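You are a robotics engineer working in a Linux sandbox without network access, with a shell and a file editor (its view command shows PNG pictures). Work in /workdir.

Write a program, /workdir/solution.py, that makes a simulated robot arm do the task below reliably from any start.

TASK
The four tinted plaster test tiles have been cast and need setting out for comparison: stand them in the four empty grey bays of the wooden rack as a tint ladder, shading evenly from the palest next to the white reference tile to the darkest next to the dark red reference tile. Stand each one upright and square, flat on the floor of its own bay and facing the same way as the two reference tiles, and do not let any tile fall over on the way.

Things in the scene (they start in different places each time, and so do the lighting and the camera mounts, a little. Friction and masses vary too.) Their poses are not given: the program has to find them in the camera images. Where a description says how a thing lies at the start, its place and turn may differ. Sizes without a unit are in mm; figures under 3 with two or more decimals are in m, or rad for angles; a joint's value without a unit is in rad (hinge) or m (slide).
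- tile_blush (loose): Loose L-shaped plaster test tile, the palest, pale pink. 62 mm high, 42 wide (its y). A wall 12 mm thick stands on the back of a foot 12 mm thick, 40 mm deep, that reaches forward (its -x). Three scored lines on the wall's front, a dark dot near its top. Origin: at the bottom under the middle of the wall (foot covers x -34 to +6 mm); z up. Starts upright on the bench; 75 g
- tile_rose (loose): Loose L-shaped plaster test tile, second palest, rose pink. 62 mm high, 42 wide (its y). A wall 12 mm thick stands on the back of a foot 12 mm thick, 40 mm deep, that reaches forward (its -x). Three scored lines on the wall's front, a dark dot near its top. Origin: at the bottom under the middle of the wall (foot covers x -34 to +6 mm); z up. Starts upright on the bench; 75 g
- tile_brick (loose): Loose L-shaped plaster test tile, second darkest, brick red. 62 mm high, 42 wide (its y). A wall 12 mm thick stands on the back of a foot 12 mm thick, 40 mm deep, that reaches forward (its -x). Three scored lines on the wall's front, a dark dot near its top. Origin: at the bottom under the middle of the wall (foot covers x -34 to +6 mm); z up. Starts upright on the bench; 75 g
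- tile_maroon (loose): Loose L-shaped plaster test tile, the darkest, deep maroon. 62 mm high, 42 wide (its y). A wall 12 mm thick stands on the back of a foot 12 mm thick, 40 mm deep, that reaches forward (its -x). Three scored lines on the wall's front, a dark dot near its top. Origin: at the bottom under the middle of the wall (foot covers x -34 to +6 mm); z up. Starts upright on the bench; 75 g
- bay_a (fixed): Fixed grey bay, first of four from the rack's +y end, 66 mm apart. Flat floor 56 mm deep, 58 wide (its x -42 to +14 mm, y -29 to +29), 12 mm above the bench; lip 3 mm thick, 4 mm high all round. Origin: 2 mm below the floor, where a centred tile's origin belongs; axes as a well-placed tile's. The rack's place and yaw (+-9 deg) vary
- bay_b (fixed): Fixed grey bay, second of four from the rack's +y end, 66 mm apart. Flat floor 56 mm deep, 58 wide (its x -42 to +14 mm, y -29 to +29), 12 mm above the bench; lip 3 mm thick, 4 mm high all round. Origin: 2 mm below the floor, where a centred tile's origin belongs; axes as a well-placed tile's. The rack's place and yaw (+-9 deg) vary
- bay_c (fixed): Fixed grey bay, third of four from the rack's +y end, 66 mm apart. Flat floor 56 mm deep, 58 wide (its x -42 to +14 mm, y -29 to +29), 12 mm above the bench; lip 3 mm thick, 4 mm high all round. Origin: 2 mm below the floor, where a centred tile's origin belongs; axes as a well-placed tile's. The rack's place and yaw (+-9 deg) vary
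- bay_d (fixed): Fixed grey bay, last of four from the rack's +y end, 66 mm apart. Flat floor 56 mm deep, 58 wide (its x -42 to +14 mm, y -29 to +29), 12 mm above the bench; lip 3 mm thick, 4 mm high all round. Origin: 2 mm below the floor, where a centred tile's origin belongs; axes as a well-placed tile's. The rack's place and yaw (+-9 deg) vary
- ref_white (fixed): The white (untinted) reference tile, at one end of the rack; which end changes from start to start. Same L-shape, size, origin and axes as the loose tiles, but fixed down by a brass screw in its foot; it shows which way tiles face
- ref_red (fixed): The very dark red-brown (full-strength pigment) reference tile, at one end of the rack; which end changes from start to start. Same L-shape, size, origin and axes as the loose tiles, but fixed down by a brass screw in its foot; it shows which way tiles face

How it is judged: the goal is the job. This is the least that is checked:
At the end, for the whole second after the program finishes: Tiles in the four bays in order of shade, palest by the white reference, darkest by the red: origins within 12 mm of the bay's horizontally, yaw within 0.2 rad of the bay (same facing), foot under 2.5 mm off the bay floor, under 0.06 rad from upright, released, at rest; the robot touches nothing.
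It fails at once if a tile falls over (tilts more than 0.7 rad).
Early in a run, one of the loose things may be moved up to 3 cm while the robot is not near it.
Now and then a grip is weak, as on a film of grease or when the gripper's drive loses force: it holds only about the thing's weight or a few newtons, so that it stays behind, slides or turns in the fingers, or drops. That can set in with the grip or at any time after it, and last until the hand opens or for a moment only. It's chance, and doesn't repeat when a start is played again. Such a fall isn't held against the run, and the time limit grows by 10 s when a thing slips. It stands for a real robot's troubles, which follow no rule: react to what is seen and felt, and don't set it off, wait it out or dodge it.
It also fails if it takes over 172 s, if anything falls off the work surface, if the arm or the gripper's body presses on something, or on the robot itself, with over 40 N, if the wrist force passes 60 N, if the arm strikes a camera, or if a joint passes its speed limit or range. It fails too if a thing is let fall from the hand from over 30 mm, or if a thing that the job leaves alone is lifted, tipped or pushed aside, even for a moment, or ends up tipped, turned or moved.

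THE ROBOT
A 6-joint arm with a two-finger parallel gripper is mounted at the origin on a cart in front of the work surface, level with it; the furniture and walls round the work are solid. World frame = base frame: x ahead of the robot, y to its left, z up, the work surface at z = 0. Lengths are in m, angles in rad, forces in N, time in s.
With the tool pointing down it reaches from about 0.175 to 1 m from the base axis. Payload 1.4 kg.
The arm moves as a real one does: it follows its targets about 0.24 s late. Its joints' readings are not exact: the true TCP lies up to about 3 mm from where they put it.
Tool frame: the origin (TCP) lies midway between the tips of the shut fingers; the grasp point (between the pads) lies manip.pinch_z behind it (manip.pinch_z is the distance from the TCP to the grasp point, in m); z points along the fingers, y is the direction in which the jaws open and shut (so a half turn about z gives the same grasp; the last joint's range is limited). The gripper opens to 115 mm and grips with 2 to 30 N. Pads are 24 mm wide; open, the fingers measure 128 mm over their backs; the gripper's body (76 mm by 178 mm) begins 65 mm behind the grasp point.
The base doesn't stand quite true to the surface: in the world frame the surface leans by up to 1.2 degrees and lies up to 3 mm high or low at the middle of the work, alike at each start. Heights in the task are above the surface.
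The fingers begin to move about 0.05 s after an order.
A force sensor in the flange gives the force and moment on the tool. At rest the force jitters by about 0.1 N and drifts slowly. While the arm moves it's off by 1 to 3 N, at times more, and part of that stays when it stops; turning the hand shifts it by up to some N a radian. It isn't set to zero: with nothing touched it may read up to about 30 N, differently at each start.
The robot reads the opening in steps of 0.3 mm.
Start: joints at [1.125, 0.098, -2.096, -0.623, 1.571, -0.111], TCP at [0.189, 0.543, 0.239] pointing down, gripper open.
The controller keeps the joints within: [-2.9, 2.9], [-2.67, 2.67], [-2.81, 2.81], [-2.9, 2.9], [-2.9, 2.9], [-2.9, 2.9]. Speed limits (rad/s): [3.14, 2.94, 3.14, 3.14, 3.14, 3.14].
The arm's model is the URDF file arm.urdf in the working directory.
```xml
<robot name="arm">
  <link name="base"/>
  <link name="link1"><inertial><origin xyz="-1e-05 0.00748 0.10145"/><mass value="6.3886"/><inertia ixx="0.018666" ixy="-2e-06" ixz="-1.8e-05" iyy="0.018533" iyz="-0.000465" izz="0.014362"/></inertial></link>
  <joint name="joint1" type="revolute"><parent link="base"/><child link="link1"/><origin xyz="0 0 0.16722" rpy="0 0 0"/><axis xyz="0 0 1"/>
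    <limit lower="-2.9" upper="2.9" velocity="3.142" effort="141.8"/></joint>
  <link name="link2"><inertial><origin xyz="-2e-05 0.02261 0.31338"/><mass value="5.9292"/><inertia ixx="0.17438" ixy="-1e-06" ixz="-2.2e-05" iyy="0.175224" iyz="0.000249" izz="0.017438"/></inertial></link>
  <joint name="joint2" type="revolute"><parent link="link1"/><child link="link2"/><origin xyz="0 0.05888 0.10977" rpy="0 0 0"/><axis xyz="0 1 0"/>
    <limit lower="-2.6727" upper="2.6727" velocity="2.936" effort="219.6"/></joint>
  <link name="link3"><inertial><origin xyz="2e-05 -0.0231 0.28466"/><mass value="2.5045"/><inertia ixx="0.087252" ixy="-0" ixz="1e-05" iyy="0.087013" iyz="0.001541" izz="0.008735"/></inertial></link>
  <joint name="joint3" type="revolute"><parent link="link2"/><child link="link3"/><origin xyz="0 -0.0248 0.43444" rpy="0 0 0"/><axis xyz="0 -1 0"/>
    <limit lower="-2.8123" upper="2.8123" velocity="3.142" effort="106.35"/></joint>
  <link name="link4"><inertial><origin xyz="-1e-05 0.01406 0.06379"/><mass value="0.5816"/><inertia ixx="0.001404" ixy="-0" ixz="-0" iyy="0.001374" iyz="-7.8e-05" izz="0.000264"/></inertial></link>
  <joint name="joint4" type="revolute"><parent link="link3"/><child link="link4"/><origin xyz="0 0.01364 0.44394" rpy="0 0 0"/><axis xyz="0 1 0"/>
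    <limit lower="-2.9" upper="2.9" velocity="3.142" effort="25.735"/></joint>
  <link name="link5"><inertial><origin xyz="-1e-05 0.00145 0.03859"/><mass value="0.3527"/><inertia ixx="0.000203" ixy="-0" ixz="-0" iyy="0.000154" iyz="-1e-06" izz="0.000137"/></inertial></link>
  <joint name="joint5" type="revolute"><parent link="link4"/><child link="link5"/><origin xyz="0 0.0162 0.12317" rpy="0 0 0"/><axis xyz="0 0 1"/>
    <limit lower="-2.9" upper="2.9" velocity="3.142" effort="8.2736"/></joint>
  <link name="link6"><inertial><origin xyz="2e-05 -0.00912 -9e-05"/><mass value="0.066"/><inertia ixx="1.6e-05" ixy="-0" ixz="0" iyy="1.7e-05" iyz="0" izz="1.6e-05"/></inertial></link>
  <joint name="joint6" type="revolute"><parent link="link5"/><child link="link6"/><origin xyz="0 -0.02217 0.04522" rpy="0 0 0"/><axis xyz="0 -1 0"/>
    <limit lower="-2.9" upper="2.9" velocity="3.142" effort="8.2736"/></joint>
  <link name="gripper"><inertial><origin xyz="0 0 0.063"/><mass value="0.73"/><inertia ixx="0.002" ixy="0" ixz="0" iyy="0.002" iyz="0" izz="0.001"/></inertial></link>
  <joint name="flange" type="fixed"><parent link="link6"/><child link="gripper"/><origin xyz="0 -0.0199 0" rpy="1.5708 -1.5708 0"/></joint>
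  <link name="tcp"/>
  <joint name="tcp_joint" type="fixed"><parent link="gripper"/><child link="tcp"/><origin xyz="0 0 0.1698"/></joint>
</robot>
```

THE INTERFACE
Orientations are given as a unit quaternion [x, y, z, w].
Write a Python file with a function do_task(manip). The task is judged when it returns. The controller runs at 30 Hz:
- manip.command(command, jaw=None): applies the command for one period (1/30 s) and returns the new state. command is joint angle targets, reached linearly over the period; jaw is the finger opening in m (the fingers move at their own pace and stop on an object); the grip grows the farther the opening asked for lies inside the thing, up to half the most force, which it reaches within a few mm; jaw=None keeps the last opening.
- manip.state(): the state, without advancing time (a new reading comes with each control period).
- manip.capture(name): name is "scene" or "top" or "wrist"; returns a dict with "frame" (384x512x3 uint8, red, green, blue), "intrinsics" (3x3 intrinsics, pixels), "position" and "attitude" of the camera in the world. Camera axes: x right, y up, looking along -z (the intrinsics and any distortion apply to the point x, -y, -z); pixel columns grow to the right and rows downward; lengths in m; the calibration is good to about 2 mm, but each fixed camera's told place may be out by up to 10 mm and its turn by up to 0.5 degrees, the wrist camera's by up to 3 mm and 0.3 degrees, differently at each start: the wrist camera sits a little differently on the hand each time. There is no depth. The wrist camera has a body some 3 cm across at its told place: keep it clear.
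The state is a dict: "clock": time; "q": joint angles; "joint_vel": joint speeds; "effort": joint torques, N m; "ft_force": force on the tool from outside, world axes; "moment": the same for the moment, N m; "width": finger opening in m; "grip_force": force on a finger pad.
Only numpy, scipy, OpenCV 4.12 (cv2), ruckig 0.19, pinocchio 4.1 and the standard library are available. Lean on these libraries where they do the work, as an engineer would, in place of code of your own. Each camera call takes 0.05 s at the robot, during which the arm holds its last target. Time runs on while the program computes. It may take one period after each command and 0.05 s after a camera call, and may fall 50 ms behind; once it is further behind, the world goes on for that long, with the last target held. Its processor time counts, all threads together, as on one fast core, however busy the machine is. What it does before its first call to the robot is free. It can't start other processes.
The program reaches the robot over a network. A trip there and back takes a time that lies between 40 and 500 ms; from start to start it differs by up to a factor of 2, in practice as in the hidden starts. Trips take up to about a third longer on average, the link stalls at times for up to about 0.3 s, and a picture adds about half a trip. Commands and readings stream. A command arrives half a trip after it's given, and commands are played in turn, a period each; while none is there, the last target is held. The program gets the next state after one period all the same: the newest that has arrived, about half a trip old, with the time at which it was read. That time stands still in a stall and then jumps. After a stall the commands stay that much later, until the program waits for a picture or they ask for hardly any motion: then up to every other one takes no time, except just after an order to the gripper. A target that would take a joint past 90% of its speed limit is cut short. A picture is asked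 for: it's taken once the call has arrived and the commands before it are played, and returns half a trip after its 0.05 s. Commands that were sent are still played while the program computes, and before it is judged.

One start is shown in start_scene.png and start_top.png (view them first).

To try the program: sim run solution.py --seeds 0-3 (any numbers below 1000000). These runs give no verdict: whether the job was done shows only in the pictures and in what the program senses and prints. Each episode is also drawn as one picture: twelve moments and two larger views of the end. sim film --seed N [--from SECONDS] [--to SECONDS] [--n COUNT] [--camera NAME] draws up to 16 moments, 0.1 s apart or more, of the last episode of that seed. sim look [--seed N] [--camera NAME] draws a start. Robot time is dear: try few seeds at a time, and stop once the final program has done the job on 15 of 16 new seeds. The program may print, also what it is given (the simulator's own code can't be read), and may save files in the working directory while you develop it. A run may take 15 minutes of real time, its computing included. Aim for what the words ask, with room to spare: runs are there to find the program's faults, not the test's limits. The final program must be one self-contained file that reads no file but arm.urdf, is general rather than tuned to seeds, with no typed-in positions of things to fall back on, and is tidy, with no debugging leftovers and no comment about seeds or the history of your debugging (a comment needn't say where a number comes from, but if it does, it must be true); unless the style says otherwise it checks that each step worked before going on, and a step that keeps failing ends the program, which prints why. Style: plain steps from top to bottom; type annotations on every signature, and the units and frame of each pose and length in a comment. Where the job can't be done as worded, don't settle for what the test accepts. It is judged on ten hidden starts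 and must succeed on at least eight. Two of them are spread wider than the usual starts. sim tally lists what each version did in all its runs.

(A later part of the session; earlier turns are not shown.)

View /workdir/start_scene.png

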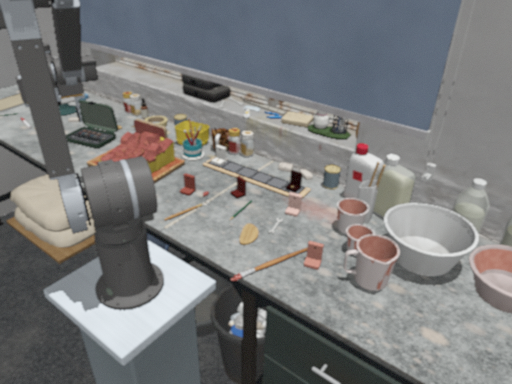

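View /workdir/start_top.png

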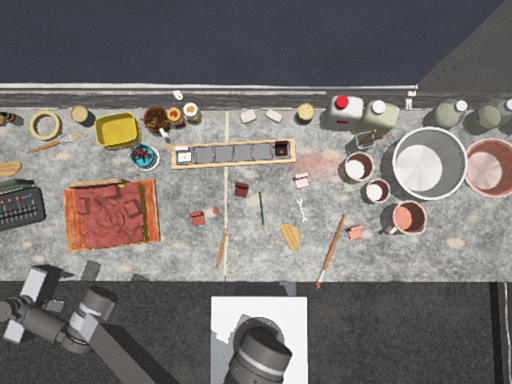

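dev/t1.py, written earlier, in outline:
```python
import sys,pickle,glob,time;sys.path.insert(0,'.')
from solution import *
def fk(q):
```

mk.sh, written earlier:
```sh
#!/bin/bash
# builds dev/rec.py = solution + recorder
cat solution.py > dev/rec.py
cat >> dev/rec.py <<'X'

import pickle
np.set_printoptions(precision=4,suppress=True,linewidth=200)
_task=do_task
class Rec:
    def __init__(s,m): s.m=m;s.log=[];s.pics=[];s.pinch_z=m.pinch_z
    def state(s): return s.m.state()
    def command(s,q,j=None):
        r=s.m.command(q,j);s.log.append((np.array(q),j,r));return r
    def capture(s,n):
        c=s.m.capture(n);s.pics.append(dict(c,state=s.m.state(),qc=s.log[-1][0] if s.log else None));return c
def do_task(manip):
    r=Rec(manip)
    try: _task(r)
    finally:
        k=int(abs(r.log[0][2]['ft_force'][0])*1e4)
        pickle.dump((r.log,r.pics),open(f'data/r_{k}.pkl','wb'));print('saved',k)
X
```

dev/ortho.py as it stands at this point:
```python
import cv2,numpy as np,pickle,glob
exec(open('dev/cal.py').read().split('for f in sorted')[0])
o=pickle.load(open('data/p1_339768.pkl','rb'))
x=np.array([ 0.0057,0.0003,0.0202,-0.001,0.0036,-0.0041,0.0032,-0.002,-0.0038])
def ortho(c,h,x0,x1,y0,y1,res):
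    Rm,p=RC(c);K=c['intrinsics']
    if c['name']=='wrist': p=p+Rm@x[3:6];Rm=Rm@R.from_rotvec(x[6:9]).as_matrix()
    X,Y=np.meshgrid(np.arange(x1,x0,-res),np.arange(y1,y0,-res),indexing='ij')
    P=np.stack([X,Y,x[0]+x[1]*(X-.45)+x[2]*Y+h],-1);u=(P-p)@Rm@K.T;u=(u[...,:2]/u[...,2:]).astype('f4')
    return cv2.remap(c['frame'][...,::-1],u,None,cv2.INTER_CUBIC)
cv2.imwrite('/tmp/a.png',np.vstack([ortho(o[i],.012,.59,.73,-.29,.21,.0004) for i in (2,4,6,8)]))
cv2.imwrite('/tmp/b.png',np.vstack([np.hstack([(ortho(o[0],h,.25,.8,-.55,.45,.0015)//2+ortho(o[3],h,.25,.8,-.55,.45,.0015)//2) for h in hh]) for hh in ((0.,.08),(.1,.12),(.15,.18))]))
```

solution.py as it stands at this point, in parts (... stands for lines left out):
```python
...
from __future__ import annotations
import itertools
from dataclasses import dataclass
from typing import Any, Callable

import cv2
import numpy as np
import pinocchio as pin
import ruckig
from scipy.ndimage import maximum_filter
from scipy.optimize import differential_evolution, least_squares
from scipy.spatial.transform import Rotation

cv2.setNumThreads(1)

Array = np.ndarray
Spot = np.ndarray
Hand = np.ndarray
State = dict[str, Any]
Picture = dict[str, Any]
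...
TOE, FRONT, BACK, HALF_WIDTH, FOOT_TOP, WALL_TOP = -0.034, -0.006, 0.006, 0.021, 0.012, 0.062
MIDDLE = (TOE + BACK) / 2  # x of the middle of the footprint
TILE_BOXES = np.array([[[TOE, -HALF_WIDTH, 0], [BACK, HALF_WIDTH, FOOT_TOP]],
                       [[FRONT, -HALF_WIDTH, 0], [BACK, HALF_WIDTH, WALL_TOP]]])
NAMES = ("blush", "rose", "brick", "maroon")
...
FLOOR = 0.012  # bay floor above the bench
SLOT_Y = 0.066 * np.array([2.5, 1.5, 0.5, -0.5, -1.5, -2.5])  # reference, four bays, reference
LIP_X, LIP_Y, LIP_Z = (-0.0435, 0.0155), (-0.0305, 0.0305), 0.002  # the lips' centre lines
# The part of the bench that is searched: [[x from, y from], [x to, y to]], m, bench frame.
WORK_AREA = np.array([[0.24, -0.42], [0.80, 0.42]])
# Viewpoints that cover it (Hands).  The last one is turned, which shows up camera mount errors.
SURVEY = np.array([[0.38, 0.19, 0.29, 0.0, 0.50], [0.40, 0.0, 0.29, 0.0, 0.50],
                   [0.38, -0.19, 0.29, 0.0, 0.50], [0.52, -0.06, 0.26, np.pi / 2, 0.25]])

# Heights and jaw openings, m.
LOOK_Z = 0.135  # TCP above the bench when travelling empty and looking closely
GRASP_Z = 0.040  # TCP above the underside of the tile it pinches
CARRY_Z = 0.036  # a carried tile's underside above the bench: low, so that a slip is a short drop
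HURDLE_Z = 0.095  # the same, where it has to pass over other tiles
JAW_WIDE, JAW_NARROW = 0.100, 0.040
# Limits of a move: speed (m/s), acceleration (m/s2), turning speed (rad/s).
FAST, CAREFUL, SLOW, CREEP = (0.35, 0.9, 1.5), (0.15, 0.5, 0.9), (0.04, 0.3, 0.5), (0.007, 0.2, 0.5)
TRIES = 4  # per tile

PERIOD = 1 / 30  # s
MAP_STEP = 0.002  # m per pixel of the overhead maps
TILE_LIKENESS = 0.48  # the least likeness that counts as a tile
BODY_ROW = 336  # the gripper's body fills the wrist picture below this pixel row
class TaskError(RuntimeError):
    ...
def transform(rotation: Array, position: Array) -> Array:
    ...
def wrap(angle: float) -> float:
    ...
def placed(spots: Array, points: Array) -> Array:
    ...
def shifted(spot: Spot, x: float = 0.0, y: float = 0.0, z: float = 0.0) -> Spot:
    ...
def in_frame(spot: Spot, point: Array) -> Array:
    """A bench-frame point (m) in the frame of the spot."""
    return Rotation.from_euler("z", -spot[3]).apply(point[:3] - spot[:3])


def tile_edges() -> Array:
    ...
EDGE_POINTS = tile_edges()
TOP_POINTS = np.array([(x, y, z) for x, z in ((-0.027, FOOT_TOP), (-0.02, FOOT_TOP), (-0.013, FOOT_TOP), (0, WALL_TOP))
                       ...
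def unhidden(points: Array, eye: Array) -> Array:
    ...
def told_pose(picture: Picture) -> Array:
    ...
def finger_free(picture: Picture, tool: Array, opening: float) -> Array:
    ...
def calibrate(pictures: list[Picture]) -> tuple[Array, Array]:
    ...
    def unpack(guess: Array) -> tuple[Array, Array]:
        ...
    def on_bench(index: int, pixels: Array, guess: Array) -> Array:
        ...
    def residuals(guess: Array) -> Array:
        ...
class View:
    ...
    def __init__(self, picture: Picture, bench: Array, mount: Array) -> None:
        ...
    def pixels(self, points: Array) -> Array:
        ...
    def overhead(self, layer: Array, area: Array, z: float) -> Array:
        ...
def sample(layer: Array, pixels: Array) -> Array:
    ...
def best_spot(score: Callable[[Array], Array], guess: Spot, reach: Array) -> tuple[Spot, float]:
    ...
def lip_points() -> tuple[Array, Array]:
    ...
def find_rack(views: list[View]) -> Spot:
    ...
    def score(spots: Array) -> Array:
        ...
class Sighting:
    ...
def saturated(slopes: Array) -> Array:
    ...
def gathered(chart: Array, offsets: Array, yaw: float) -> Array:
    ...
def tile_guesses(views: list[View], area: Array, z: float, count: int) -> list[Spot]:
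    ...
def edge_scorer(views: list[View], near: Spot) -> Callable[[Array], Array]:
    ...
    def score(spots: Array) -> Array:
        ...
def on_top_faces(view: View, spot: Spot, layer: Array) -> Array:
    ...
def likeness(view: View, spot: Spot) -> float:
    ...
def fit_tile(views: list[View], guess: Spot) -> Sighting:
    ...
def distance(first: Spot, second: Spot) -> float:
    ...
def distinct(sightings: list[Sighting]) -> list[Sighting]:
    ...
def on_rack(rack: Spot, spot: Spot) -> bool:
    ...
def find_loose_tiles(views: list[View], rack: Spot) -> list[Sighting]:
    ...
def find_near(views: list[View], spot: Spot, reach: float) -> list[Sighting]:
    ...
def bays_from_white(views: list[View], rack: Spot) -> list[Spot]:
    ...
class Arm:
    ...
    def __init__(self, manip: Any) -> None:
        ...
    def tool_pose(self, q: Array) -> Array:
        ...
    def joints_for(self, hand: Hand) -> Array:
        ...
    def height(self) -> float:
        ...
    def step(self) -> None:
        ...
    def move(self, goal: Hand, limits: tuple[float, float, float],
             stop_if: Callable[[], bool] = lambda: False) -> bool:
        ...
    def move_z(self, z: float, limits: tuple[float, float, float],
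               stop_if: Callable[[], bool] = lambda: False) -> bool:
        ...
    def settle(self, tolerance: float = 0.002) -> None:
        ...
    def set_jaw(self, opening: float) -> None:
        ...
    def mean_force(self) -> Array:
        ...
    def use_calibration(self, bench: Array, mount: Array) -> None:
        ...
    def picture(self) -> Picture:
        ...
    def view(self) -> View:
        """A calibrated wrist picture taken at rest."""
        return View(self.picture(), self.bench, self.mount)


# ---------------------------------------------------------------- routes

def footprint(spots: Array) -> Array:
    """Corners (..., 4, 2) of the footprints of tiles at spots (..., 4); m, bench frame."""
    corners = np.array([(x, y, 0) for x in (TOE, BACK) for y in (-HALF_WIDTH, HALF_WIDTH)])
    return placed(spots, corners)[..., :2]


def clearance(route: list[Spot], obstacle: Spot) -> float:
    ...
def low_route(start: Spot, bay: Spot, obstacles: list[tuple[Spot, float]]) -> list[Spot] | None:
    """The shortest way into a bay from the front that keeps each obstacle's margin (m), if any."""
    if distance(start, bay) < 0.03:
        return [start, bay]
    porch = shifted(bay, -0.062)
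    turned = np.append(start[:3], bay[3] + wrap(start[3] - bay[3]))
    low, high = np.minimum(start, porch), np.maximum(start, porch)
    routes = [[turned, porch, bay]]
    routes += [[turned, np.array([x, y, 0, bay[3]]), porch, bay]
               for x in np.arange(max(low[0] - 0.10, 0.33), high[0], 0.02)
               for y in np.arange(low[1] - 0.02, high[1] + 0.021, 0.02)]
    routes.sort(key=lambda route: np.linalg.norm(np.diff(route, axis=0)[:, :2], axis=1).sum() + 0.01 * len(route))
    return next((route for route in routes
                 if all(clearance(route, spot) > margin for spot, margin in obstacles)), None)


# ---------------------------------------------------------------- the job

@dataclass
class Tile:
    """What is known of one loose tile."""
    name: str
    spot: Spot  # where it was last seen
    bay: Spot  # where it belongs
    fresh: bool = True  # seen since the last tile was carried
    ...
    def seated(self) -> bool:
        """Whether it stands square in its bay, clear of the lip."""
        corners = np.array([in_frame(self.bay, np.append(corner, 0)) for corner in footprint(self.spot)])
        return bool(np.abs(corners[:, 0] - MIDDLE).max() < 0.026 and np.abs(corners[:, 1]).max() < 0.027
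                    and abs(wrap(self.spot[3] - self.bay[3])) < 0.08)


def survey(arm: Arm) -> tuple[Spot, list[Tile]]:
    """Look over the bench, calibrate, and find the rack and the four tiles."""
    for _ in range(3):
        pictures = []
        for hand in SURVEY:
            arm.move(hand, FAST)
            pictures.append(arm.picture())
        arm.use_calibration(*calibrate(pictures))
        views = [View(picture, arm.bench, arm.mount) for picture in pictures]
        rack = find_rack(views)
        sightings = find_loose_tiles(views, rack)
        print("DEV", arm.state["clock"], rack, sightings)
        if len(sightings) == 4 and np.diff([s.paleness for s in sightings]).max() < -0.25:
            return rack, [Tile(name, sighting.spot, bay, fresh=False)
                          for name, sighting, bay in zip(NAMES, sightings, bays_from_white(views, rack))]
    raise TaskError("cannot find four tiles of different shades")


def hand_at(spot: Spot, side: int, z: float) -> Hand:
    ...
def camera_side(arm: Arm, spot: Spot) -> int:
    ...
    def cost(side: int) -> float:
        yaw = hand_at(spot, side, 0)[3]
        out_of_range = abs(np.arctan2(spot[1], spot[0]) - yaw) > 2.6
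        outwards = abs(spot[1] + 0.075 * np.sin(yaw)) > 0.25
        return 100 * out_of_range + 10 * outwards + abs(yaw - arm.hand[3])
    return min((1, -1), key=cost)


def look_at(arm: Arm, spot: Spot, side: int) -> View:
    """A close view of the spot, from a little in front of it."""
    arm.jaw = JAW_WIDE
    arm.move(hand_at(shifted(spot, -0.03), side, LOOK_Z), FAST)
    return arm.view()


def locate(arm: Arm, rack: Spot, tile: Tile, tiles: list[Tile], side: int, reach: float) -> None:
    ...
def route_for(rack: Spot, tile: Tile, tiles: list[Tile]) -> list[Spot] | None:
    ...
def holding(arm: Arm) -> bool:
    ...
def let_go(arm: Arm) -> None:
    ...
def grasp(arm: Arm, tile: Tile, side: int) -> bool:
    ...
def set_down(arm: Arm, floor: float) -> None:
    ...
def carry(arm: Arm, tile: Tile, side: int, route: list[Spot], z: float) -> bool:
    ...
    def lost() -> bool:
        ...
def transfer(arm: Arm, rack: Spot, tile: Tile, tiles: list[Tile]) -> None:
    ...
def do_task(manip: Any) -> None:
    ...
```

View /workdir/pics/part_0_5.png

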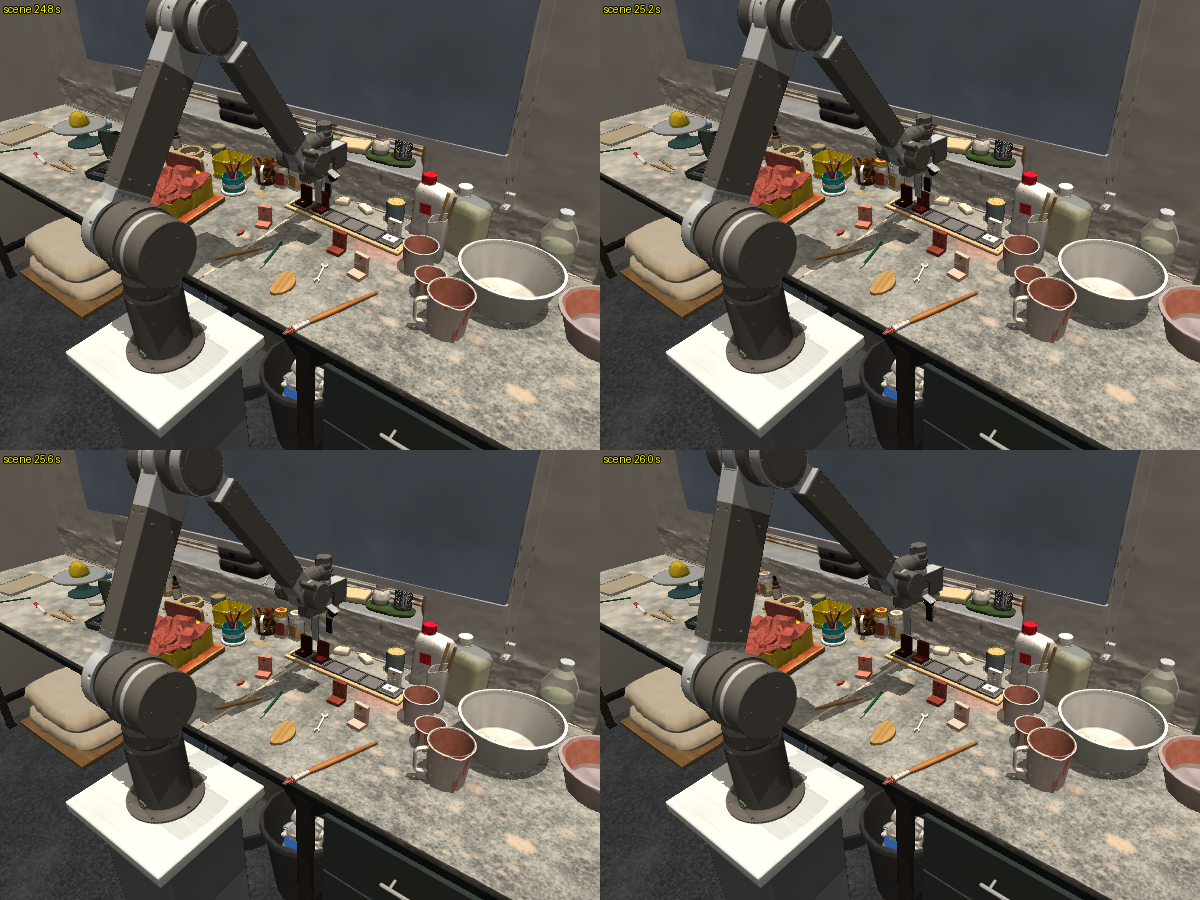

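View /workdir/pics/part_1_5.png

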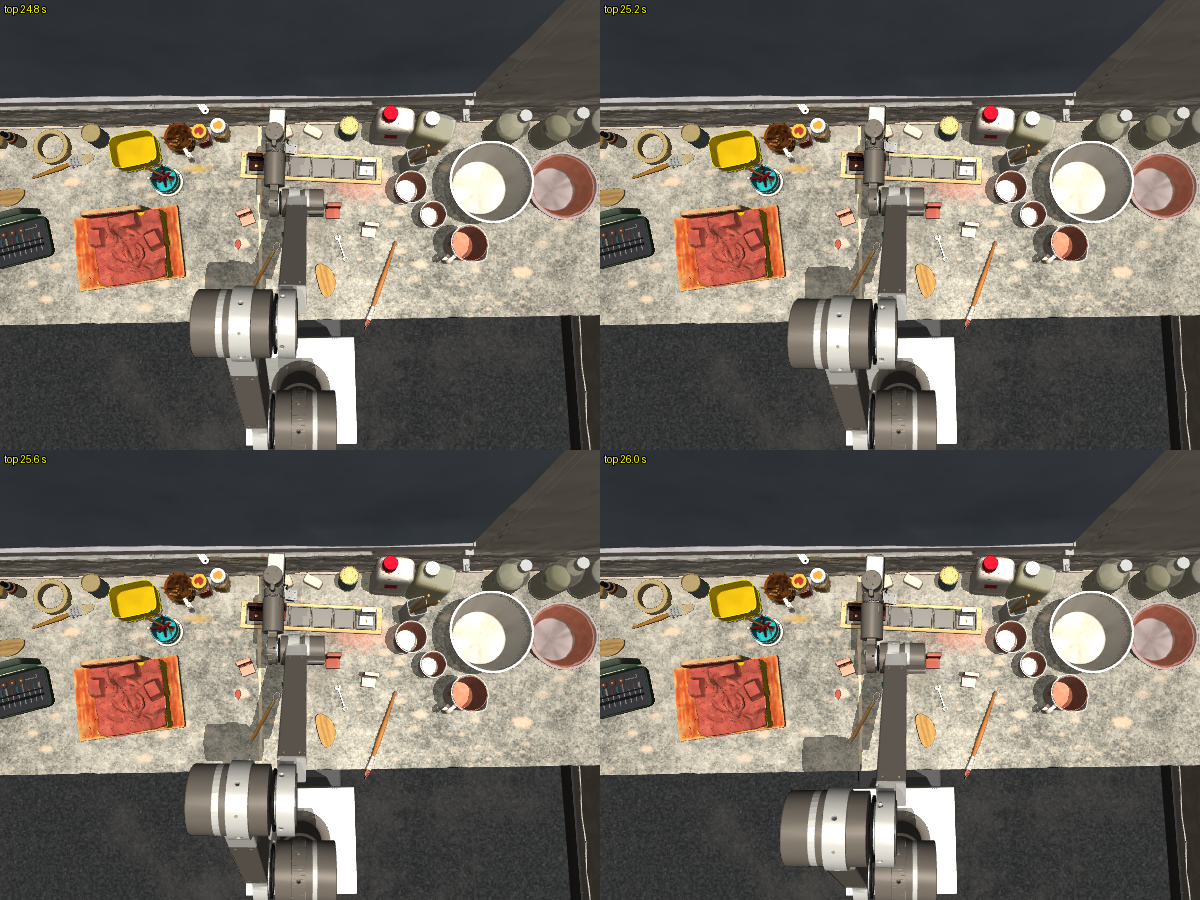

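```bash
cd /workdir; mkdir -p looks; time (for s in $(seq 100 139); do f=$(sim look --seed $s --camera top | sed 's/picture: //'); mv $f looks/top_$s.png; done); cat > dev/dist.py <<'E'
import sys,pickle,glob;sys.path.insert(0,'.');sys.path.insert(0,'dev')
from t1 import *
o=pickle.load(open('data/p1_339768.pkl','rb'));ref=o[0]
sift=cv2.SIFT_create();mask=np.zeros((384,512),'u1');mask[105:270,30:480]=1
k0,d0=sift.detectAndCompute(ref['frame'][...,1].copy(),mask);R=[];ims=[]
for f in ['ref']+sorted(glob.glob('looks/top*')):
    im=ref['frame'] if f=='ref' else cv2.imread(f)[...,::-1].copy()
    k,d=sift.detectAndCompute(im[...,1].copy(),mask)
    mm=[a for a,b in cv2.BFMatcher().knnMatch(d,d0,k=2) if a.distance<.7*b.distance]
    H,_=cv2.findHomography(np.array([k[a.queryIdx].pt for a in mm]),np.array([k0[a.trainIdx].pt for a in mm]),cv2.RANSAC,1.5)
    w=cv2.warpPerspective(im,H,(512,384));ims.append(w)
    v=View(dict(ref,frame=w,free=np.ones((384,512))),np.eye(4),np.eye(4))
    try: r=find_rack([v]);R.append(r)
    except Exception as e: print(f,e)
R=np.array(R);R[:,:2]+=np.array([.6737,-.0455])-R[0,:2];print(R.min(0),R.max(0),(R[:,0]+.099*abs(R[:,3])).max())
a=np.array(ims).astype(int);red=(a[...,0]-a[...,1]).max(0).clip(0,255)
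cv2.imwrite('/tmp/a.png',cv2.resize(np.vstack([a.min(0)[80:290,120:440,::-1],np.dstack([red*2]*3).clip(0,255)[80:290,120:440]]).astype('u1'),None,fx=3,fy=3))
E
python3 dev/dist.py
```

View /tmp/a.png

```text
looks/top_127.png the rack is not to be seen
looks/top_134.png the rack is not to be seen
looks/top_138.png the rack is not to be seen
[ 0.536  -0.2248  0.012  -0.2577] [0.6944 0.2255 0.012  0.3198] 0.6953787685450852

real	3m20.019s
user	0m1.684s
sys	0m0.577s
```

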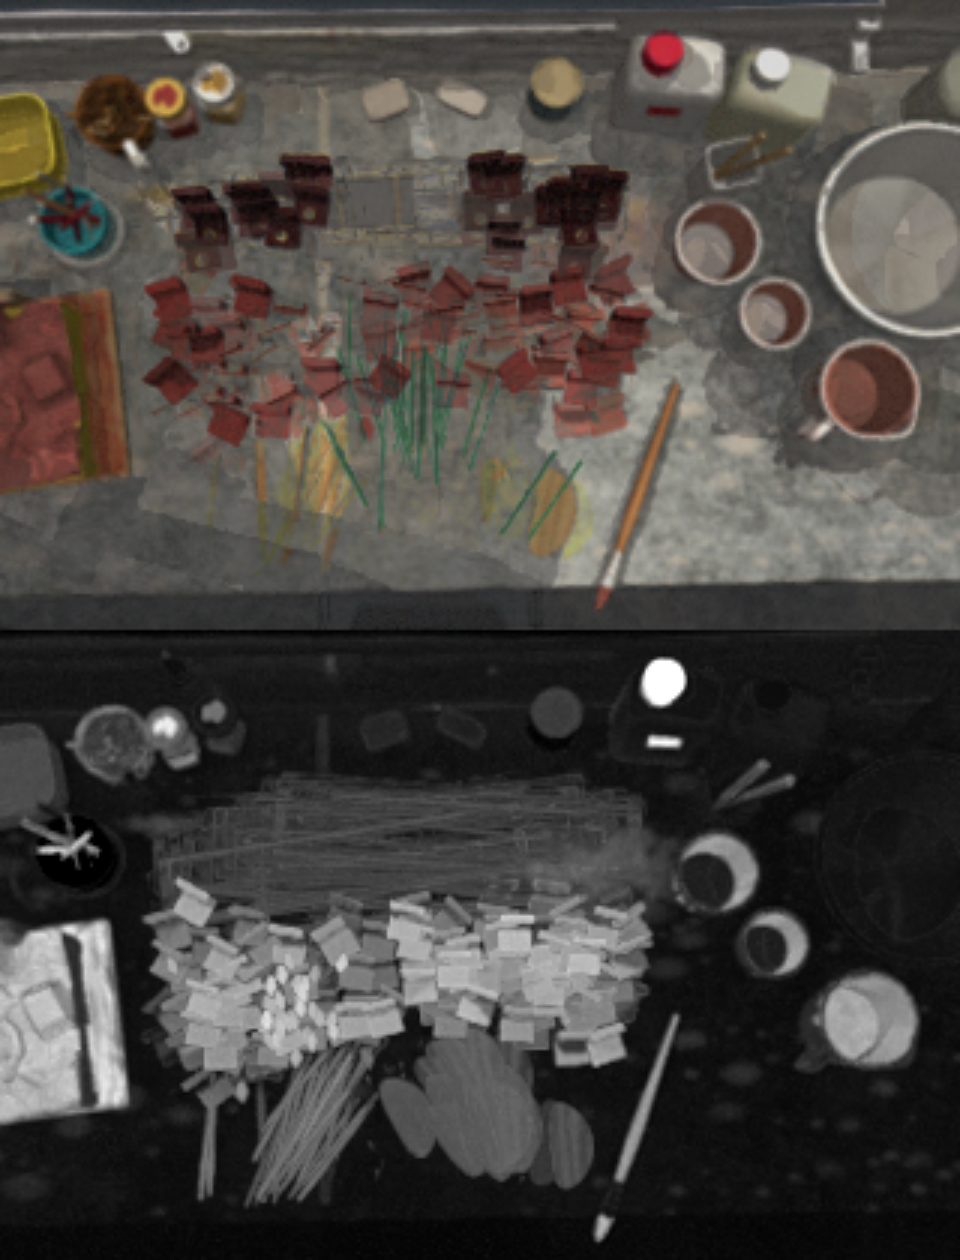

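```bash
cd /workdir; cat solution.py > dev/p2.py; cat >> dev/p2.py <<'E'

def do_task(manip):
    arm=Arm(manip);arm.jaw=.04
    arm.use_calibration(transform(pin.exp3(np.array([.018,0,0])),[0,0,-0.001]),np.eye(4))
    arm.move(np.array([.55,0,.25,np.pi/2,0]),FAST)
    for y,z in ((0,.135),(0,.085),(0,.05),(.12,.085)):
        arm.move(np.array([.6,arm.hand[1],.135,np.pi/2,0]),FAST)
        arm.move(np.array([.6,y,.135,np.pi/2,0]),FAST);arm.move_z(z,FAST)
        arm.move(np.array([.65 if z>.1 else .69,y,z,np.pi/2,0]),CAREFUL);arm.settle();r=arm.mean_force();m=arm.state['moment']
        ok=arm.move(np.array([.745,y,z,np.pi/2,0]),(.008,.2,.5),lambda:np.linalg.norm(arm.state['ft_force']-r)>3)
        print(y,z,ok,arm.tool_pose(arm.state['q'])[:3,3],arm.state['ft_force']-r,arm.state['moment']-m)
        arm.move(np.array([.6,y,z,np.pi/2,0]),CAREFUL)
E
sim run dev/p2.py --seeds 6
```

```text
seed 6: stopped at 8.50 s: the arm or the gripper's body pressed on something with over 40 N (gripper body/arm wrist3 on roller_blind_c0) (8.5 s)
  peaks (forces smoothed over 0.04 s; joint_speed as a share of its limit): {'wrist_N': 41.97, 'joint_speed': 0.35}
  printed:
    0 0.135 False [ 0.67270713 -0.00239553  0.13309907] [-26.39714853   0.73311045   7.0399135 ] [-0.0569491   0.42191269 -0.34519212]
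seed 6 drawn, picture: /workdir/pics/film_6_6.png
1 run
```

```bash
cd /workdir; sed -i 's/((0,.135),(0,.085),(0,.05),(.12,.085))/((0,.05),(0,.085),(.12,.085))/; s/(.008,.2,.5)/(.0025,.2,.5)/; s/else .69,/else .70,/' dev/p2.py; sim run dev/p2.py --seeds 6
```

```text
seed 6: stopped at 35.20 s: the arm or the gripper's body pressed on something with over 40 N (arm wrist2 on roller_blind_c0) (35.2 s)
  peaks (forces smoothed over 0.04 s; joint_speed as a share of its limit): {'wrist_N': 13.25, 'joint_speed': 0.35}
  printed:
    0 0.05 False [ 0.72004241 -0.00089559  0.04871763] [-3.02356733  0.01270566  0.67731734] [-0.01124665  0.23623864 -0.05064111]
seed 6 drawn, picture: /workdir/pics/film_7_6.png
1 run
```

```bash
cd /workdir; python3 - <<'E'
s=open('solution.py').read()
s=s.replace('''LOOK_Z = 0.135  # TCP above the bench when travelling empty and looking closely
''','''LOOK_Z = 0.135  # TCP above the bench when travelling empty and looking closely
LOW_Z = 0.085  # TCP above the bench when just clear of the tiles; no higher over the rack, under the blind
STAND_OFF = 0.075  # the TCP stays this far in front of the bays while it is higher than LOW_Z
''').replace('''HURDLE_Z = 0.095  # the same, where it has to pass over other tiles
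''','').replace('''FAST, CAREFUL, SLOW, CREEP = (0.35, 0.9, 1.5), (0.15, 0.5, 0.9), (0.04, 0.3, 0.5), (0.007, 0.2, 0.5)''','''FAST, CAREFUL, SLOW = (0.35, 0.9, 1.5), (0.15, 0.5, 0.9), (0.04, 0.3, 0.5)''')
s=s.replace("from scipy.spatial.transform","from scipy.sparse.csgraph import dijkstra\nfrom scipy.spatial.transform")
s=s.replace('''    """A bench-frame point (m) in the frame of the spot."""
    return Rotation.from_euler("z", -spot[3]).apply(point[:3] - spot[:3])''','''    """Bench-frame points (..., 3 or more; m) in the frame of the spot."""
    return (point[..., :3] - spot[:3]) @ Rotation.from_euler("z", spot[3]).as_matrix()''')
a=s.index('def footprint'); b=s.index('# ---------------------------------------------------------------- the job')
s=s[:a]+'''def gap_to(obstacle: Spot, middles: Array) -> Array:
    """Gap (m) from a standing tile to a carried one, turned any way, whose middle is at middles (..., 3)."""
    half = np.array([BACK - MIDDLE, HALF_WIDTH])
    outside = np.abs(in_frame(shifted(obstacle, MIDDLE), middles)[..., :2]) - half
    return np.linalg.norm(np.maximum(outside, 0), axis=-1) - np.linalg.norm(half)


def plan_route(rack: Spot, start: Spot, bay: Spot, obstacles: list[tuple[Spot, float]]) -> list[Spot]:
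    """Waypoints to carry a tile to a bay, keeping each obstacle's margin (m); empty if there is no way."""
    ring = np.array([(np.cos(a), np.sin(a), 0) for a in np.arange(8) * np.pi / 4])
    corners = np.vstack([placed(shifted(spot, MIDDLE), ring * (0.064 + margin)) for spot, margin in obstacles])
    corners = corners[(in_frame(rack, corners)[:, 0] < MIDDLE - 0.06) & (corners[:, 0] > WORK_AREA[0, 0] + 0.08)
                      & (np.abs(corners[:, 1]) < max(abs(start[1]), abs(bay[1]), 0.2) + 0.02)]
    bays_and_porches = placed(rack, np.array([(MIDDLE + x, y, 0) for x in (0, -0.066) for y in SLOT_Y[1:-1]]))
    nodes = np.vstack([shifted(start, MIDDLE)[:3], shifted(bay, MIDDLE)[:3], bays_and_porches, corners])
    legs = np.linspace(nodes[:, None], nodes[None], 40)
    # Time over the rack's edges and lips costs extra: they are a poor place for a tile to slip.
    costs = np.linalg.norm((nodes[:, None] - nodes)[..., :2], axis=-1)
    costs = costs * (1 + 4 * np.mean(in_frame(rack, legs)[..., 0] > MIDDLE - 0.064, axis=0)) + 0.02
    for spot, margin in obstacles:
        least = min(margin, *gap_to(spot, nodes[:2])) - 0.0005
        costs[gap_to(spot, legs).min(0) < least] = np.inf
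    _, previous = dijkstra(costs, indices=0, return_predecessors=True)
    if previous[1] < 0:
        return []
    route, node = [], 1
    while node != 0:
        route.insert(0, shifted(np.append(nodes[node], bay[3]), -MIDDLE))
        node = previous[node]
    return route


'''+s[b:]
s=s.replace('''        corners = np.array([in_frame(self.bay, np.append(corner, 0)) for corner in footprint(self.spot)])
''','''        corners = np.array([(x, y, 0) for x in (TOE, BACK) for y in (-HALF_WIDTH, HALF_WIDTH)])
        corners = in_frame(self.bay, placed(self.spot, corners))
''')
s=s.replace("    fresh: bool = True  # seen since the last tile was carried","    fresh: bool = False  # seen since the survey, and since another tile was last picked up").replace("bay, fresh=False)","bay)")
a=s.index('def look_at'); 
s=s[:a]+'''def in_front(rack: Spot, hand: Hand) -> Hand:
    """The hand pose, drawn back towards the robot if it is too near the rack to be raised."""
    excess = max(in_frame(rack, hand)[0] + STAND_OFF, 0)
    return hand - [excess, 0, 0, 0, 0]


def look_at(arm: Arm, rack: Spot, point: Array, yaw: float) -> View:
    """A close view of a bench-frame point (m) from a little in front of it, with the hand at this yaw."""
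    arm.jaw = JAW_WIDE
    aside = 0.025  # m, brings the point clear of the fingers in the picture
    arm.move(in_front(rack, np.array([point[0] - 0.04 - aside * np.cos(yaw), point[1] - aside * np.sin(yaw),
                                      LOOK_Z, yaw, 0.0])), FAST)
    return arm.view()


def locate(arm: Arm, rack: Spot, tile: Tile, tiles: list[Tile], yaw: float, reach: float) -> None:
    """Find the tile within reach (m) of where it should be, and confirm the others that show."""
    others = [other for other in tiles if other is not tile]
    taken = [other.spot for other in others] + [shifted(rack, y=y) for y in SLOT_Y[[0, -1]]]
    for offset in ((0, 0), (-0.04, 0.03), (0.0, -0.04)):
        view = look_at(arm, rack, tile.spot[:2] + offset, yaw)
        found = [sighting for z in (0.0, FLOOR)
                 for sighting in find_near([view], np.array([*tile.spot[:2], z, tile.spot[3]]), reach)
                 if on_rack(rack, sighting.spot) == (z > 0)
                 and all(distance(sighting.spot, spot) > 0.04 for spot in taken)]
        print("DEV", arm.state["clock"], tile.name, tile.spot, found)
        if found:
            tile.spot, tile.fresh = distinct(found)[0].spot, True
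            for other in others:
                other.fresh |= likeness(view, other.spot) >= TILE_LIKENESS
            return
    raise TaskError(f"the {tile.name} tile is not to be seen standing where it should be")


def route_for(rack: Spot, tile: Tile, tiles: list[Tile], berth: float = 0.012) -> list[Spot]:
    """A route for the tile, keeping the berth (m) from tiles that may have been moved since last seen."""
    obstacles = [(other.spot, 0.012 if other.fresh or other.seated() else berth) for other in tiles if other is not tile]
    return plan_route(rack, tile.spot, tile.bay, obstacles + [(shifted(rack, y=y), 0.012) for y in SLOT_Y[[0, -1]]])


def holding(arm: Arm) -> bool:
    """Whether the fingers have a tile's wall between them."""
    return abs(arm.state["width"] - (BACK - FRONT)) < 0.004


def held_spot(arm: Arm, side: int) -> Spot:
    """Where the held tile is if it has not slid in the fingers."""
    return np.array([*arm.hand[:2], arm.hand[2] - GRASP_Z, wrap(arm.hand[3] - side * np.pi / 2)])


def sag(arm: Arm, side: int) -> float:
    """How far (m) the held tile is seen to hang below where it was gripped."""
    view, spot = arm.view(), held_spot(arm, side)
    spots = np.array([shifted(spot, x=x, z=-z) for z in np.arange(-0.002, 0.022, 0.0005)
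                      for x in np.arange(-0.003, 0.0031, 0.0005)])
    scores = edge_scorer([view], spot)(spots)
    print("DEV sag", arm.state["clock"], in_frame(spot, spots[scores.argmax()]), scores.max(), arm.state["grip_force"])
    return float(spot[2] - spots[scores.argmax(), 2])


def let_go(arm: Arm, rack: Spot) -> None:
    """Open the fingers, rise just clear of the tiles and back away from the rack."""
    arm.set_jaw(JAW_NARROW)
    arm.move_z(LOW_Z, CAREFUL)
    arm.settle(0.006)
    arm.move(in_front(rack, arm.hand), FAST)


def grasp(arm: Arm, tile: Tile, side: int) -> bool:
    """Pinch the tile's wall from above; whether that gave a firm grip."""
    arm.jaw = JAW_NARROW
    if tile.spot[2] > 0:
        arm.move_z(LOW_Z, CAREFUL)
    arm.move(hand_at(tile.spot, side, LOW_Z), CAREFUL)
    arm.settle(0.006)
    rest = arm.state["ft_force"][2]
    if not arm.move_z(tile.spot[2] + GRASP_Z, SLOW, lambda: arm.state["ft_force"][2] - rest > 6):
        return False
    arm.settle(0.004)
    arm.set_jaw(0.0)
    return holding(arm) and arm.state["grip_force"] > 10


def set_down(arm: Arm, floor: float, hang: float) -> None:
    """Lower the held tile, which has slid down by hang (m), until the wrist feels the floor (m)."""
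    rest = arm.mean_force()[2]

    def touching() -> bool:
        return arm.state["ft_force"][2] - rest > 2.5

    arm.move_z(floor + GRASP_Z + hang + 0.001, SLOW, touching)
    while arm.hand[2] > floor + GRASP_Z - 0.004:
        arm.settle(0.004)
        if arm.mean_force()[2] - rest > 1.5:
            break
        arm.move_z(arm.hand[2] - 0.0015, SLOW)
    print("DEV set down", arm.state["clock"], arm.height() - floor, arm.hand[2] - floor, arm.state["ft_force"][2] - rest)


def carry(arm: Arm, tile: Tile, side: int, route: list[Spot]) -> bool:
    """Lift the held tile, take it along the route and set it down; False if it slips on the way."""
    def lost() -> bool:
        return not holding(arm)

    if not arm.move_z(CARRY_Z + GRASP_Z, CAREFUL, lost):
        return False
    hang = sag(arm, side)
    if lost():
        return False
    if hang > 0.004:
        set_down(arm, tile.spot[2], hang)
        return False
    for spot in route:
        if not arm.move(hand_at(spot, side, CARRY_Z + GRASP_Z), CAREFUL, lost):
            return False
    hang = sag(arm, side)
    if lost():
        return False
    set_down(arm, FLOOR, hang)
    return True


def transfer(arm: Arm, rack: Spot, tile: Tile, tiles: list[Tile]) -> None:
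    """One try at taking a tile to its bay, ending with a look at where it then stands."""
    side = camera_side(arm, tile.spot)
    yaw = hand_at(tile.spot, side, 0)[3]
    locate(arm, rack, tile, tiles, yaw, 0.05)
    route = route_for(rack, tile, tiles, berth=0.042)
    print("DEV route", route)
    if not route:
        print(f"no clear way for the {tile.name} tile; looking at the others")
        for other in tiles:
            if not other.fresh and not other.seated():
                locate(arm, rack, other, tiles, yaw, 0.05)
        return
    if not grasp(arm, tile, side):
        print(f"no firm grip on the {tile.name} tile")
        let_go(arm, rack)
        return
    arrived = carry(arm, tile, side, route)
    if not arrived:
        print(f"the {tile.name} tile slipped")
    tile.spot, yaw = held_spot(arm, side), arm.hand[3]
    let_go(arm, rack)
    for other in tiles:
        other.fresh = False
    locate(arm, rack, tile, tiles, yaw, 0.03 if arrived else 0.14)
    print("DEV result", tile.name, in_frame(tile.bay, tile.spot), tile.spot[3] - tile.bay[3], tile.seated())


def do_task(manip: Any) -> None:
    """Survey the bench, then move tiles until each has been seen seated in its bay."""
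    arm = Arm(manip)
    try:
        rack, tiles = survey(arm)
        while waiting := [tile for tile in tiles if not tile.seated()]:
            # The tile nearest the rack goes first, which clears the way for the others.
            tile = min(waiting, key=lambda t: (not route_for(rack, t, tiles), -in_frame(rack, t.spot)[0]))
            if tile.tries == TRIES:
                raise TaskError(f"the {tile.name} tile is not in its bay after {TRIES} tries")
            tile.tries += 1
            transfer(arm, rack, tile, tiles)
        print("all four tiles stand in their bays")
    except TaskError as error:
        print(f"stopped: {error}")
'''
open('solution.py','w').write(s)
E
dev/mk.sh; sim run dev/rec.py --seeds 10-13 | sed 's/array//g; s/Sighting//g; s/likeness=\(....\)[0-9]*/L\1/g; s/paleness=\(....\)[0-9]*/P\1/g; s/\(\.[0-9]\{4\}\)[0-9]*/\1/g'
```

```text
seed 10: ran (85.12 s, 4.03 s of it while the program computed)
  peaks (forces smoothed over 0.04 s; joint_speed as a share of its limit): {'wrist_N': 11.94, 'joint_speed': 0.58}
  printed:
    DEV 9.7583 [ 0.6383 -0.0092  0.012  -0.1095] [(spot=([ 0.4487, -0.0219,  0.    ,  0.4504]), L0.68, P5.22), (spot=([ 0.4731,  0.2134,  0.    , -0.4447]), L0.75, P4.30), (spot=([ 0.4445, -0.1463,  0.    ,  0.2687]), L0.75, P3.61), (spot=([0.4273, 0.1375, 0.    , 0.1593]), L0.73, P2.98)]
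    DEV 13.575 brick [ 0.4445 -0.1463  0.      0.2687] [(spot=([ 0.4453, -0.1463,  0.    ,  0.3221]), L0.62, P2.42)]
    DEV route [([ 0.5218, -0.0545,  0.    , -0.1095]), ([ 0.5763,  0.0308,  0.012 , -0.1095]), ([ 0.6419,  0.0236,  0.012 , -0.1095])]
    DEV sag 18.85 [ 0.0005 -0.      0.    ] 0.6053 14.9764
    DEV sag 22.65 [0.0005 0.     0.0015] 0.6021 14.9765
    DEV set down 25.3083 0.0392 0.0365 11.7118
    DEV 29.35 brick [ 0.6419  0.0236  0.0085 -0.1095] [(spot=([ 0.6458,  0.024 ,  0.012 , -0.1008]), L0.65, P2.53)]
    DEV result brick [0.0038 0.0008 0.    ] 0.0087 True
    DEV 31.45 blush [ 0.4487 -0.0219  0.      0.4504] [(spot=([ 0.4497, -0.0225,  0.    ,  0.4769]), L0.55, P4.29)]
    DEV route [([ 0.6275, -0.1076,  0.012 , -0.1095])]
    DEV sag 36.7167 [ 0.     0.    -0.001] 0.5480 14.9822
    DEV sag 39.225 [0.     0.     0.0005] 0.5610 14.9825
    DEV set down 41.9917 0.0390 0.0360 8.0390
    DEV 45.8 blush [ 0.6275 -0.1076  0.008  -0.1095] [(spot=([ 0.6309, -0.1075,  0.012 , -0.1062]), L0.56, P4.32)]
    DEV result blush [0.0034 0.0005 0.    ] 0.0033 True
    DEV 49.8167 rose [ 0.4731  0.2134  0.     -0.4447] [(spot=([ 0.4718,  0.2149,  0.    , -0.4874]), L0.76, P4.37)]
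    DEV route [([ 0.4895,  0.2196,  0.    , -0.1095]), ([ 0.5321,  0.1505,  0.    , -0.1095]), ([ 0.5691, -0.0348,  0.012 , -0.1095]), ([ 0.6347, -0.042 ,  0.012 , -0.1095])]
    DEV sag 55.1833 [-0.001  0.    -0.001] 0.7392 14.9764
    DEV sag 60.425 [-0.001   0.      0.0015] 0.7235 14.9762
    DEV set down 63.1333 0.0391 0.0365 11.4221
    DEV 67.025 rose [ 0.6347 -0.042   0.0085 -0.1095] [(spot=([ 0.6374, -0.0428,  0.012 , -0.1016]), L0.72, P4.17)]
    DEV result rose [ 0.0028 -0.0005  0.    ] 0.0078 True
    DEV 69.1083 maroon [0.4273 0.1375 0.     0.1593] [(spot=([0.4117, 0.1488, 0.    , 0.1236]), L0.70, P2.14)]
    DEV route [([ 0.6491,  0.0892,  0.012 , -0.1095])]
    DEV sag 74.475 [-0.001 -0.     0.002] 0.6708 14.9791
    DEV sag 77.325 [-0.001  0.     0.002] 0.6670 14.9771
    DEV set down 79.625 0.0391 0.0360 7.2991
    DEV 83.5083 maroon [ 0.6491  0.0892  0.008  -0.1095] [(spot=([ 0.6515,  0.0887,  0.012 , -0.103 ]), L0.69, P1.87)]
    DEV result maroon [ 0.0024 -0.0003  0.    ] 0.0065 True
    all four tiles stand in their bays
    saved 30485
seed 11: ran (78.69 s, 4.17 s of it while the program computed)
  peaks (forces smoothed over 0.04 s; joint_speed as a share of its limit): {'wrist_N': 9.81, 'joint_speed': 0.6}
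  printed:
    DEV 9.4 [ 0.6415 -0.0252  0.012  -0.1455] [(spot=([ 0.5641,  0.171 ,  0.    , -0.2994]), L0.59, P5.06), (spot=([ 0.4942, -0.2629,  0.    ,  0.2742]), L0.72, P3.58), (spot=([ 0.4345, -0.1674,  0.    , -0.6838]), L0.75, P3.00), (spot=([0.4217, 0.2187, 0.    , 0.4599]), L0.72, P1.64)]
    DEV 13.0917 blush [ 0.5641  0.171   0.     -0.2994] [(spot=([ 0.5632,  0.1698,  0.    , -0.2976]), L0.72, P5.16)]
    DEV route [([ 0.5619, -0.1136,  0.012 , -0.1455]), ([ 0.6272, -0.1232,  0.012 , -0.1455])]
    DEV sag 18.025 [0.     0.     0.0015] 0.6840 14.9863
    DEV sag 21.9667 [0.    0.    0.002] 0.6664 14.9854
    DEV set down 23.9667 0.0395 0.0375 7.3756
    DEV 27.5167 blush [ 0.6272 -0.1232  0.0095 -0.1455] [(spot=([ 0.6303, -0.1245,  0.012 , -0.1439]), L0.68, P4.94)]
    DEV result blush [ 0.0033 -0.0009  0.    ] 0.0016 True
    DEV 29.5083 rose [ 0.4942 -0.2629  0.      0.2742] [(spot=([ 0.4949, -0.263 ,  0.    ,  0.2725]), L0.73, P3.63)]
    DEV route [([ 0.5714, -0.0483,  0.012 , -0.1455]), ([ 0.6367, -0.0579,  0.012 , -0.1455])]
    DEV sag 34.3417 [ 0.      0.     -0.0025] 0.7416 14.9692
    DEV sag 37.9333 [0. 0. 0.] 0.7242 14.9688
    DEV set down 40.3333 0.0397 0.0380 5.6197
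    DEV 43.8833 rose [ 0.6367 -0.0579  0.01   -0.1455] [(spot=([ 0.6398, -0.058 ,  0.012 , -0.1467]), L0.74, P4.03)]
    DEV result rose [0.0031 0.0003 0.    ] -0.0012 True
    DEV 46.05 brick [ 0.4345 -0.1674  0.     -0.6838] [(spot=([ 0.4345, -0.1687,  0.    , -0.6776]), L0.78, P2.87)]
    DEV route [([ 0.581 ,  0.017 ,  0.012 , -0.1455]), ([ 0.6463,  0.0074,  0.012 , -0.1455])]
    DEV sag 51.0583 [0.    0.    0.001] 0.7076 14.9726
    DEV sag 54.325 [0.    0.    0.002] 0.7042 14.9748
    DEV set down 56.3 0.0394 0.0375 6.4655
    DEV 59.875 brick [ 0.6463  0.0074  0.0095 -0.1455] [(spot=([ 0.6494,  0.0073,  0.012 , -0.1451]), L0.74, P2.91)]
    DEV result brick [0.0031 0.0003 0.    ] 0.0004 True
    DEV 63.075 maroon [0.4217 0.2187 0.     0.4599] [(spot=([0.4202, 0.2197, 0.    , 0.4635]), L0.71, P1.55)]
    DEV route [([ 0.5906,  0.0823,  0.012 , -0.1455]), ([ 0.6559,  0.0727,  0.012 , -0.1455])]
    DEV sag 68.2 [-0.0005 -0.      0.002 ] 0.5819 14.9859
    DEV sag 71.3333 [-0.001 -0.     0.002] 0.5404 14.9860
    DEV set down 73.6333 0.0388 0.0360 7.3172
    DEV 77.175 maroon [ 0.6559  0.0727  0.008  -0.1455] [(spot=([ 0.6583,  0.073 ,  0.012 , -0.134 ]), L0.64, P1.84)]
    DEV result maroon [0.0024 0.0006 0.    ] 0.0114 True
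    all four tiles stand in their bays
    saved 68109
seed 12: ran (83.01 s, 3.83 s of it while the program computed)
  peaks (forces smoothed over 0.04 s; joint_speed as a share of its limit): {'wrist_N': 12.89, 'joint_speed': 0.57}
  printed:
    DEV 9.3833 [ 0.6597  0.0173  0.012  -0.1017] [(spot=([0.5076, 0.3043, 0.    , 0.0522]), L0.69, P5.42), (spot=([ 0.4019,  0.1628,  0.    , -0.3207]), L0.68, P5.16), (spot=([ 0.5099, -0.1743,  0.    , -0.0099]), L0.79, P3.68), (spot=([ 0.537 , -0.0863,  0.    ,  0.3435]), L0.75, P3.09)]
    DEV 13.075 maroon [ 0.537  -0.0863  0.      0.3435] [(spot=([ 0.5373, -0.086 ,  0.    ,  0.3427]), L0.67, P2.12)]
    DEV route [([ 0.6041,  0.1225,  0.012 , -0.1017]), ([ 0.6697,  0.1158,  0.012 , -0.1017])]
    DEV sag 18.0333 [ 0.     0.    -0.001] 0.6680 14.9591
    DEV sag 21.4667 [-0.0005  0.      0.001 ] 0.6232 14.9589
    DEV set down 24.0333 0.0397 0.0370 12.3672
    DEV 27.675 maroon [ 0.6697  0.1158  0.009  -0.1017] [(spot=([ 0.6727,  0.1169,  0.012 , -0.1043]), L0.69, P2.18)]
    DEV result maroon [0.0029 0.0014 0.    ] -0.0026 True
    DEV 30.1417 brick [ 0.5099 -0.1743  0.     -0.0099] [(spot=([ 0.5101, -0.1734,  0.    ,  0.0207]), L0.70, P3.00)]
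    DEV route [([ 0.5974,  0.0569,  0.012 , -0.1017]), ([ 0.663 ,  0.0502,  0.012 , -0.1017])]
    DEV sag 35.2917 [0.     0.     0.0005] 0.6843 14.9553
    DEV sag 39.0167 [0.    0.    0.002] 0.6530 14.9544
    DEV set down 41.0167 0.0397 0.0375 8.7599
    DEV 44.6667 brick [ 0.663   0.0502  0.0095 -0.1017] [(spot=([ 0.6656,  0.0504,  0.012 , -0.1105]), L0.70, P2.99)]
    DEV result brick [0.0025 0.0005 0.    ] -0.0087 True
    DEV 48.375 blush [0.5076 0.3043 0.     0.0522] [(spot=([0.5062, 0.3036, 0.    , 0.0785]), L0.70, P5.53)]
    DEV route [([ 0.584 , -0.0744,  0.012 , -0.1017]), ([ 0.6496, -0.0811,  0.012 , -0.1017])]
    DEV sag 53.4583 [-0.0005  0.      0.002 ] 0.6867 14.9643
    DEV sag 58.0583 [-0.001  -0.      0.0015] 0.6676 14.9633
    DEV set down 60.5917 0.0387 0.0365 11.9978
    DEV 64.35 blush [ 0.6496 -0.0811  0.0085 -0.1017] [(spot=([ 0.6516, -0.0825,  0.012 , -0.0956]), L0.68, P5.39)]
    DEV result blush [ 0.0021 -0.0011  0.    ] 0.0061 True
    DEV 66.6917 rose [ 0.4019  0.1628  0.     -0.3207] [(spot=([ 0.4224,  0.1711,  0.    , -0.3545]), L0.69, P4.50)]
    DEV route [([ 0.5907, -0.0088,  0.012 , -0.1017]), ([ 0.6563, -0.0155,  0.012 , -0.1017])]
    DEV sag 72.05 [-0.0005  0.      0.001 ] 0.7447 14.9678
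    DEV sag 75.3583 [-0.0005 -0.      0.002 ] 0.7267 14.9694
    DEV set down 77.8083 0.0387 0.0360 7.6356
    DEV 81.4583 rose [ 0.6563 -0.0155  0.008  -0.1017] [(spot=([ 0.6583, -0.0164,  0.012 , -0.0924]), L0.67, P4.57)]
    DEV result rose [ 0.002  -0.0007  0.    ] 0.0092 True
    all four tiles stand in their bays
    saved 38683
seed 13: ran (34.98 s, 6.92 s of it while the program computed)
  peaks (forces smoothed over 0.04 s; joint_speed as a share of its limit): {'wrist_N': 1.01, 'joint_speed': 0.74}
  printed:
    DEV 9.5833 [ 0.5414  0.0669  0.012  -0.0764] [(spot=([ 0.4421, -0.1949,  0.    , -0.1622]), L0.63, P5.39), (spot=([0.4208, 0.1759, 0.    , 0.6088]), L0.69, P4.20), (spot=([ 0.411 ,  0.2613,  0.    , -0.2178]), L0.58, P3.15), (spot=([ 0.4953, -0.2846,  0.    , -0.1332]), L0.70, P3.00)]
    DEV 20.575 [ 0.5413  0.067   0.012  -0.0767] [(spot=([ 0.442 , -0.1949,  0.    , -0.1641]), L0.64, P5.39), (spot=([0.4208, 0.1758, 0.    , 0.6104]), L0.71, P4.19), (spot=([ 0.4257,  0.2406,  0.    , -0.2184]), L0.68, P3.23), (spot=([ 0.4952, -0.2846,  0.    , -0.1343]), L0.70, P3.03)]
    DEV 31.7917 [ 0.5413  0.067   0.012  -0.0768] [(spot=([ 0.442 , -0.1947,  0.    , -0.163 ]), L0.64, P5.40), (spot=([0.4207, 0.1758, 0.    , 0.6122]), L0.70, P4.19), (spot=([ 0.4257,  0.2406,  0.    , -0.2234]), L0.68, P3.24), (spot=([ 0.4952, -0.2847,  0.    , -0.1286]), L0.70, P3.05)]
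    stopped: cannot find four tiles of different shades
    saved 24351
seed 10 drawn, picture: /workdir/pics/film_11_10.png
seed 11 drawn, picture: /workdir/pics/film_11_11.png
seed 12 drawn, picture: /workdir/pics/film_11_12.png
seed 13 drawn, picture: /workdir/pics/film_11_13.png
4 run
```

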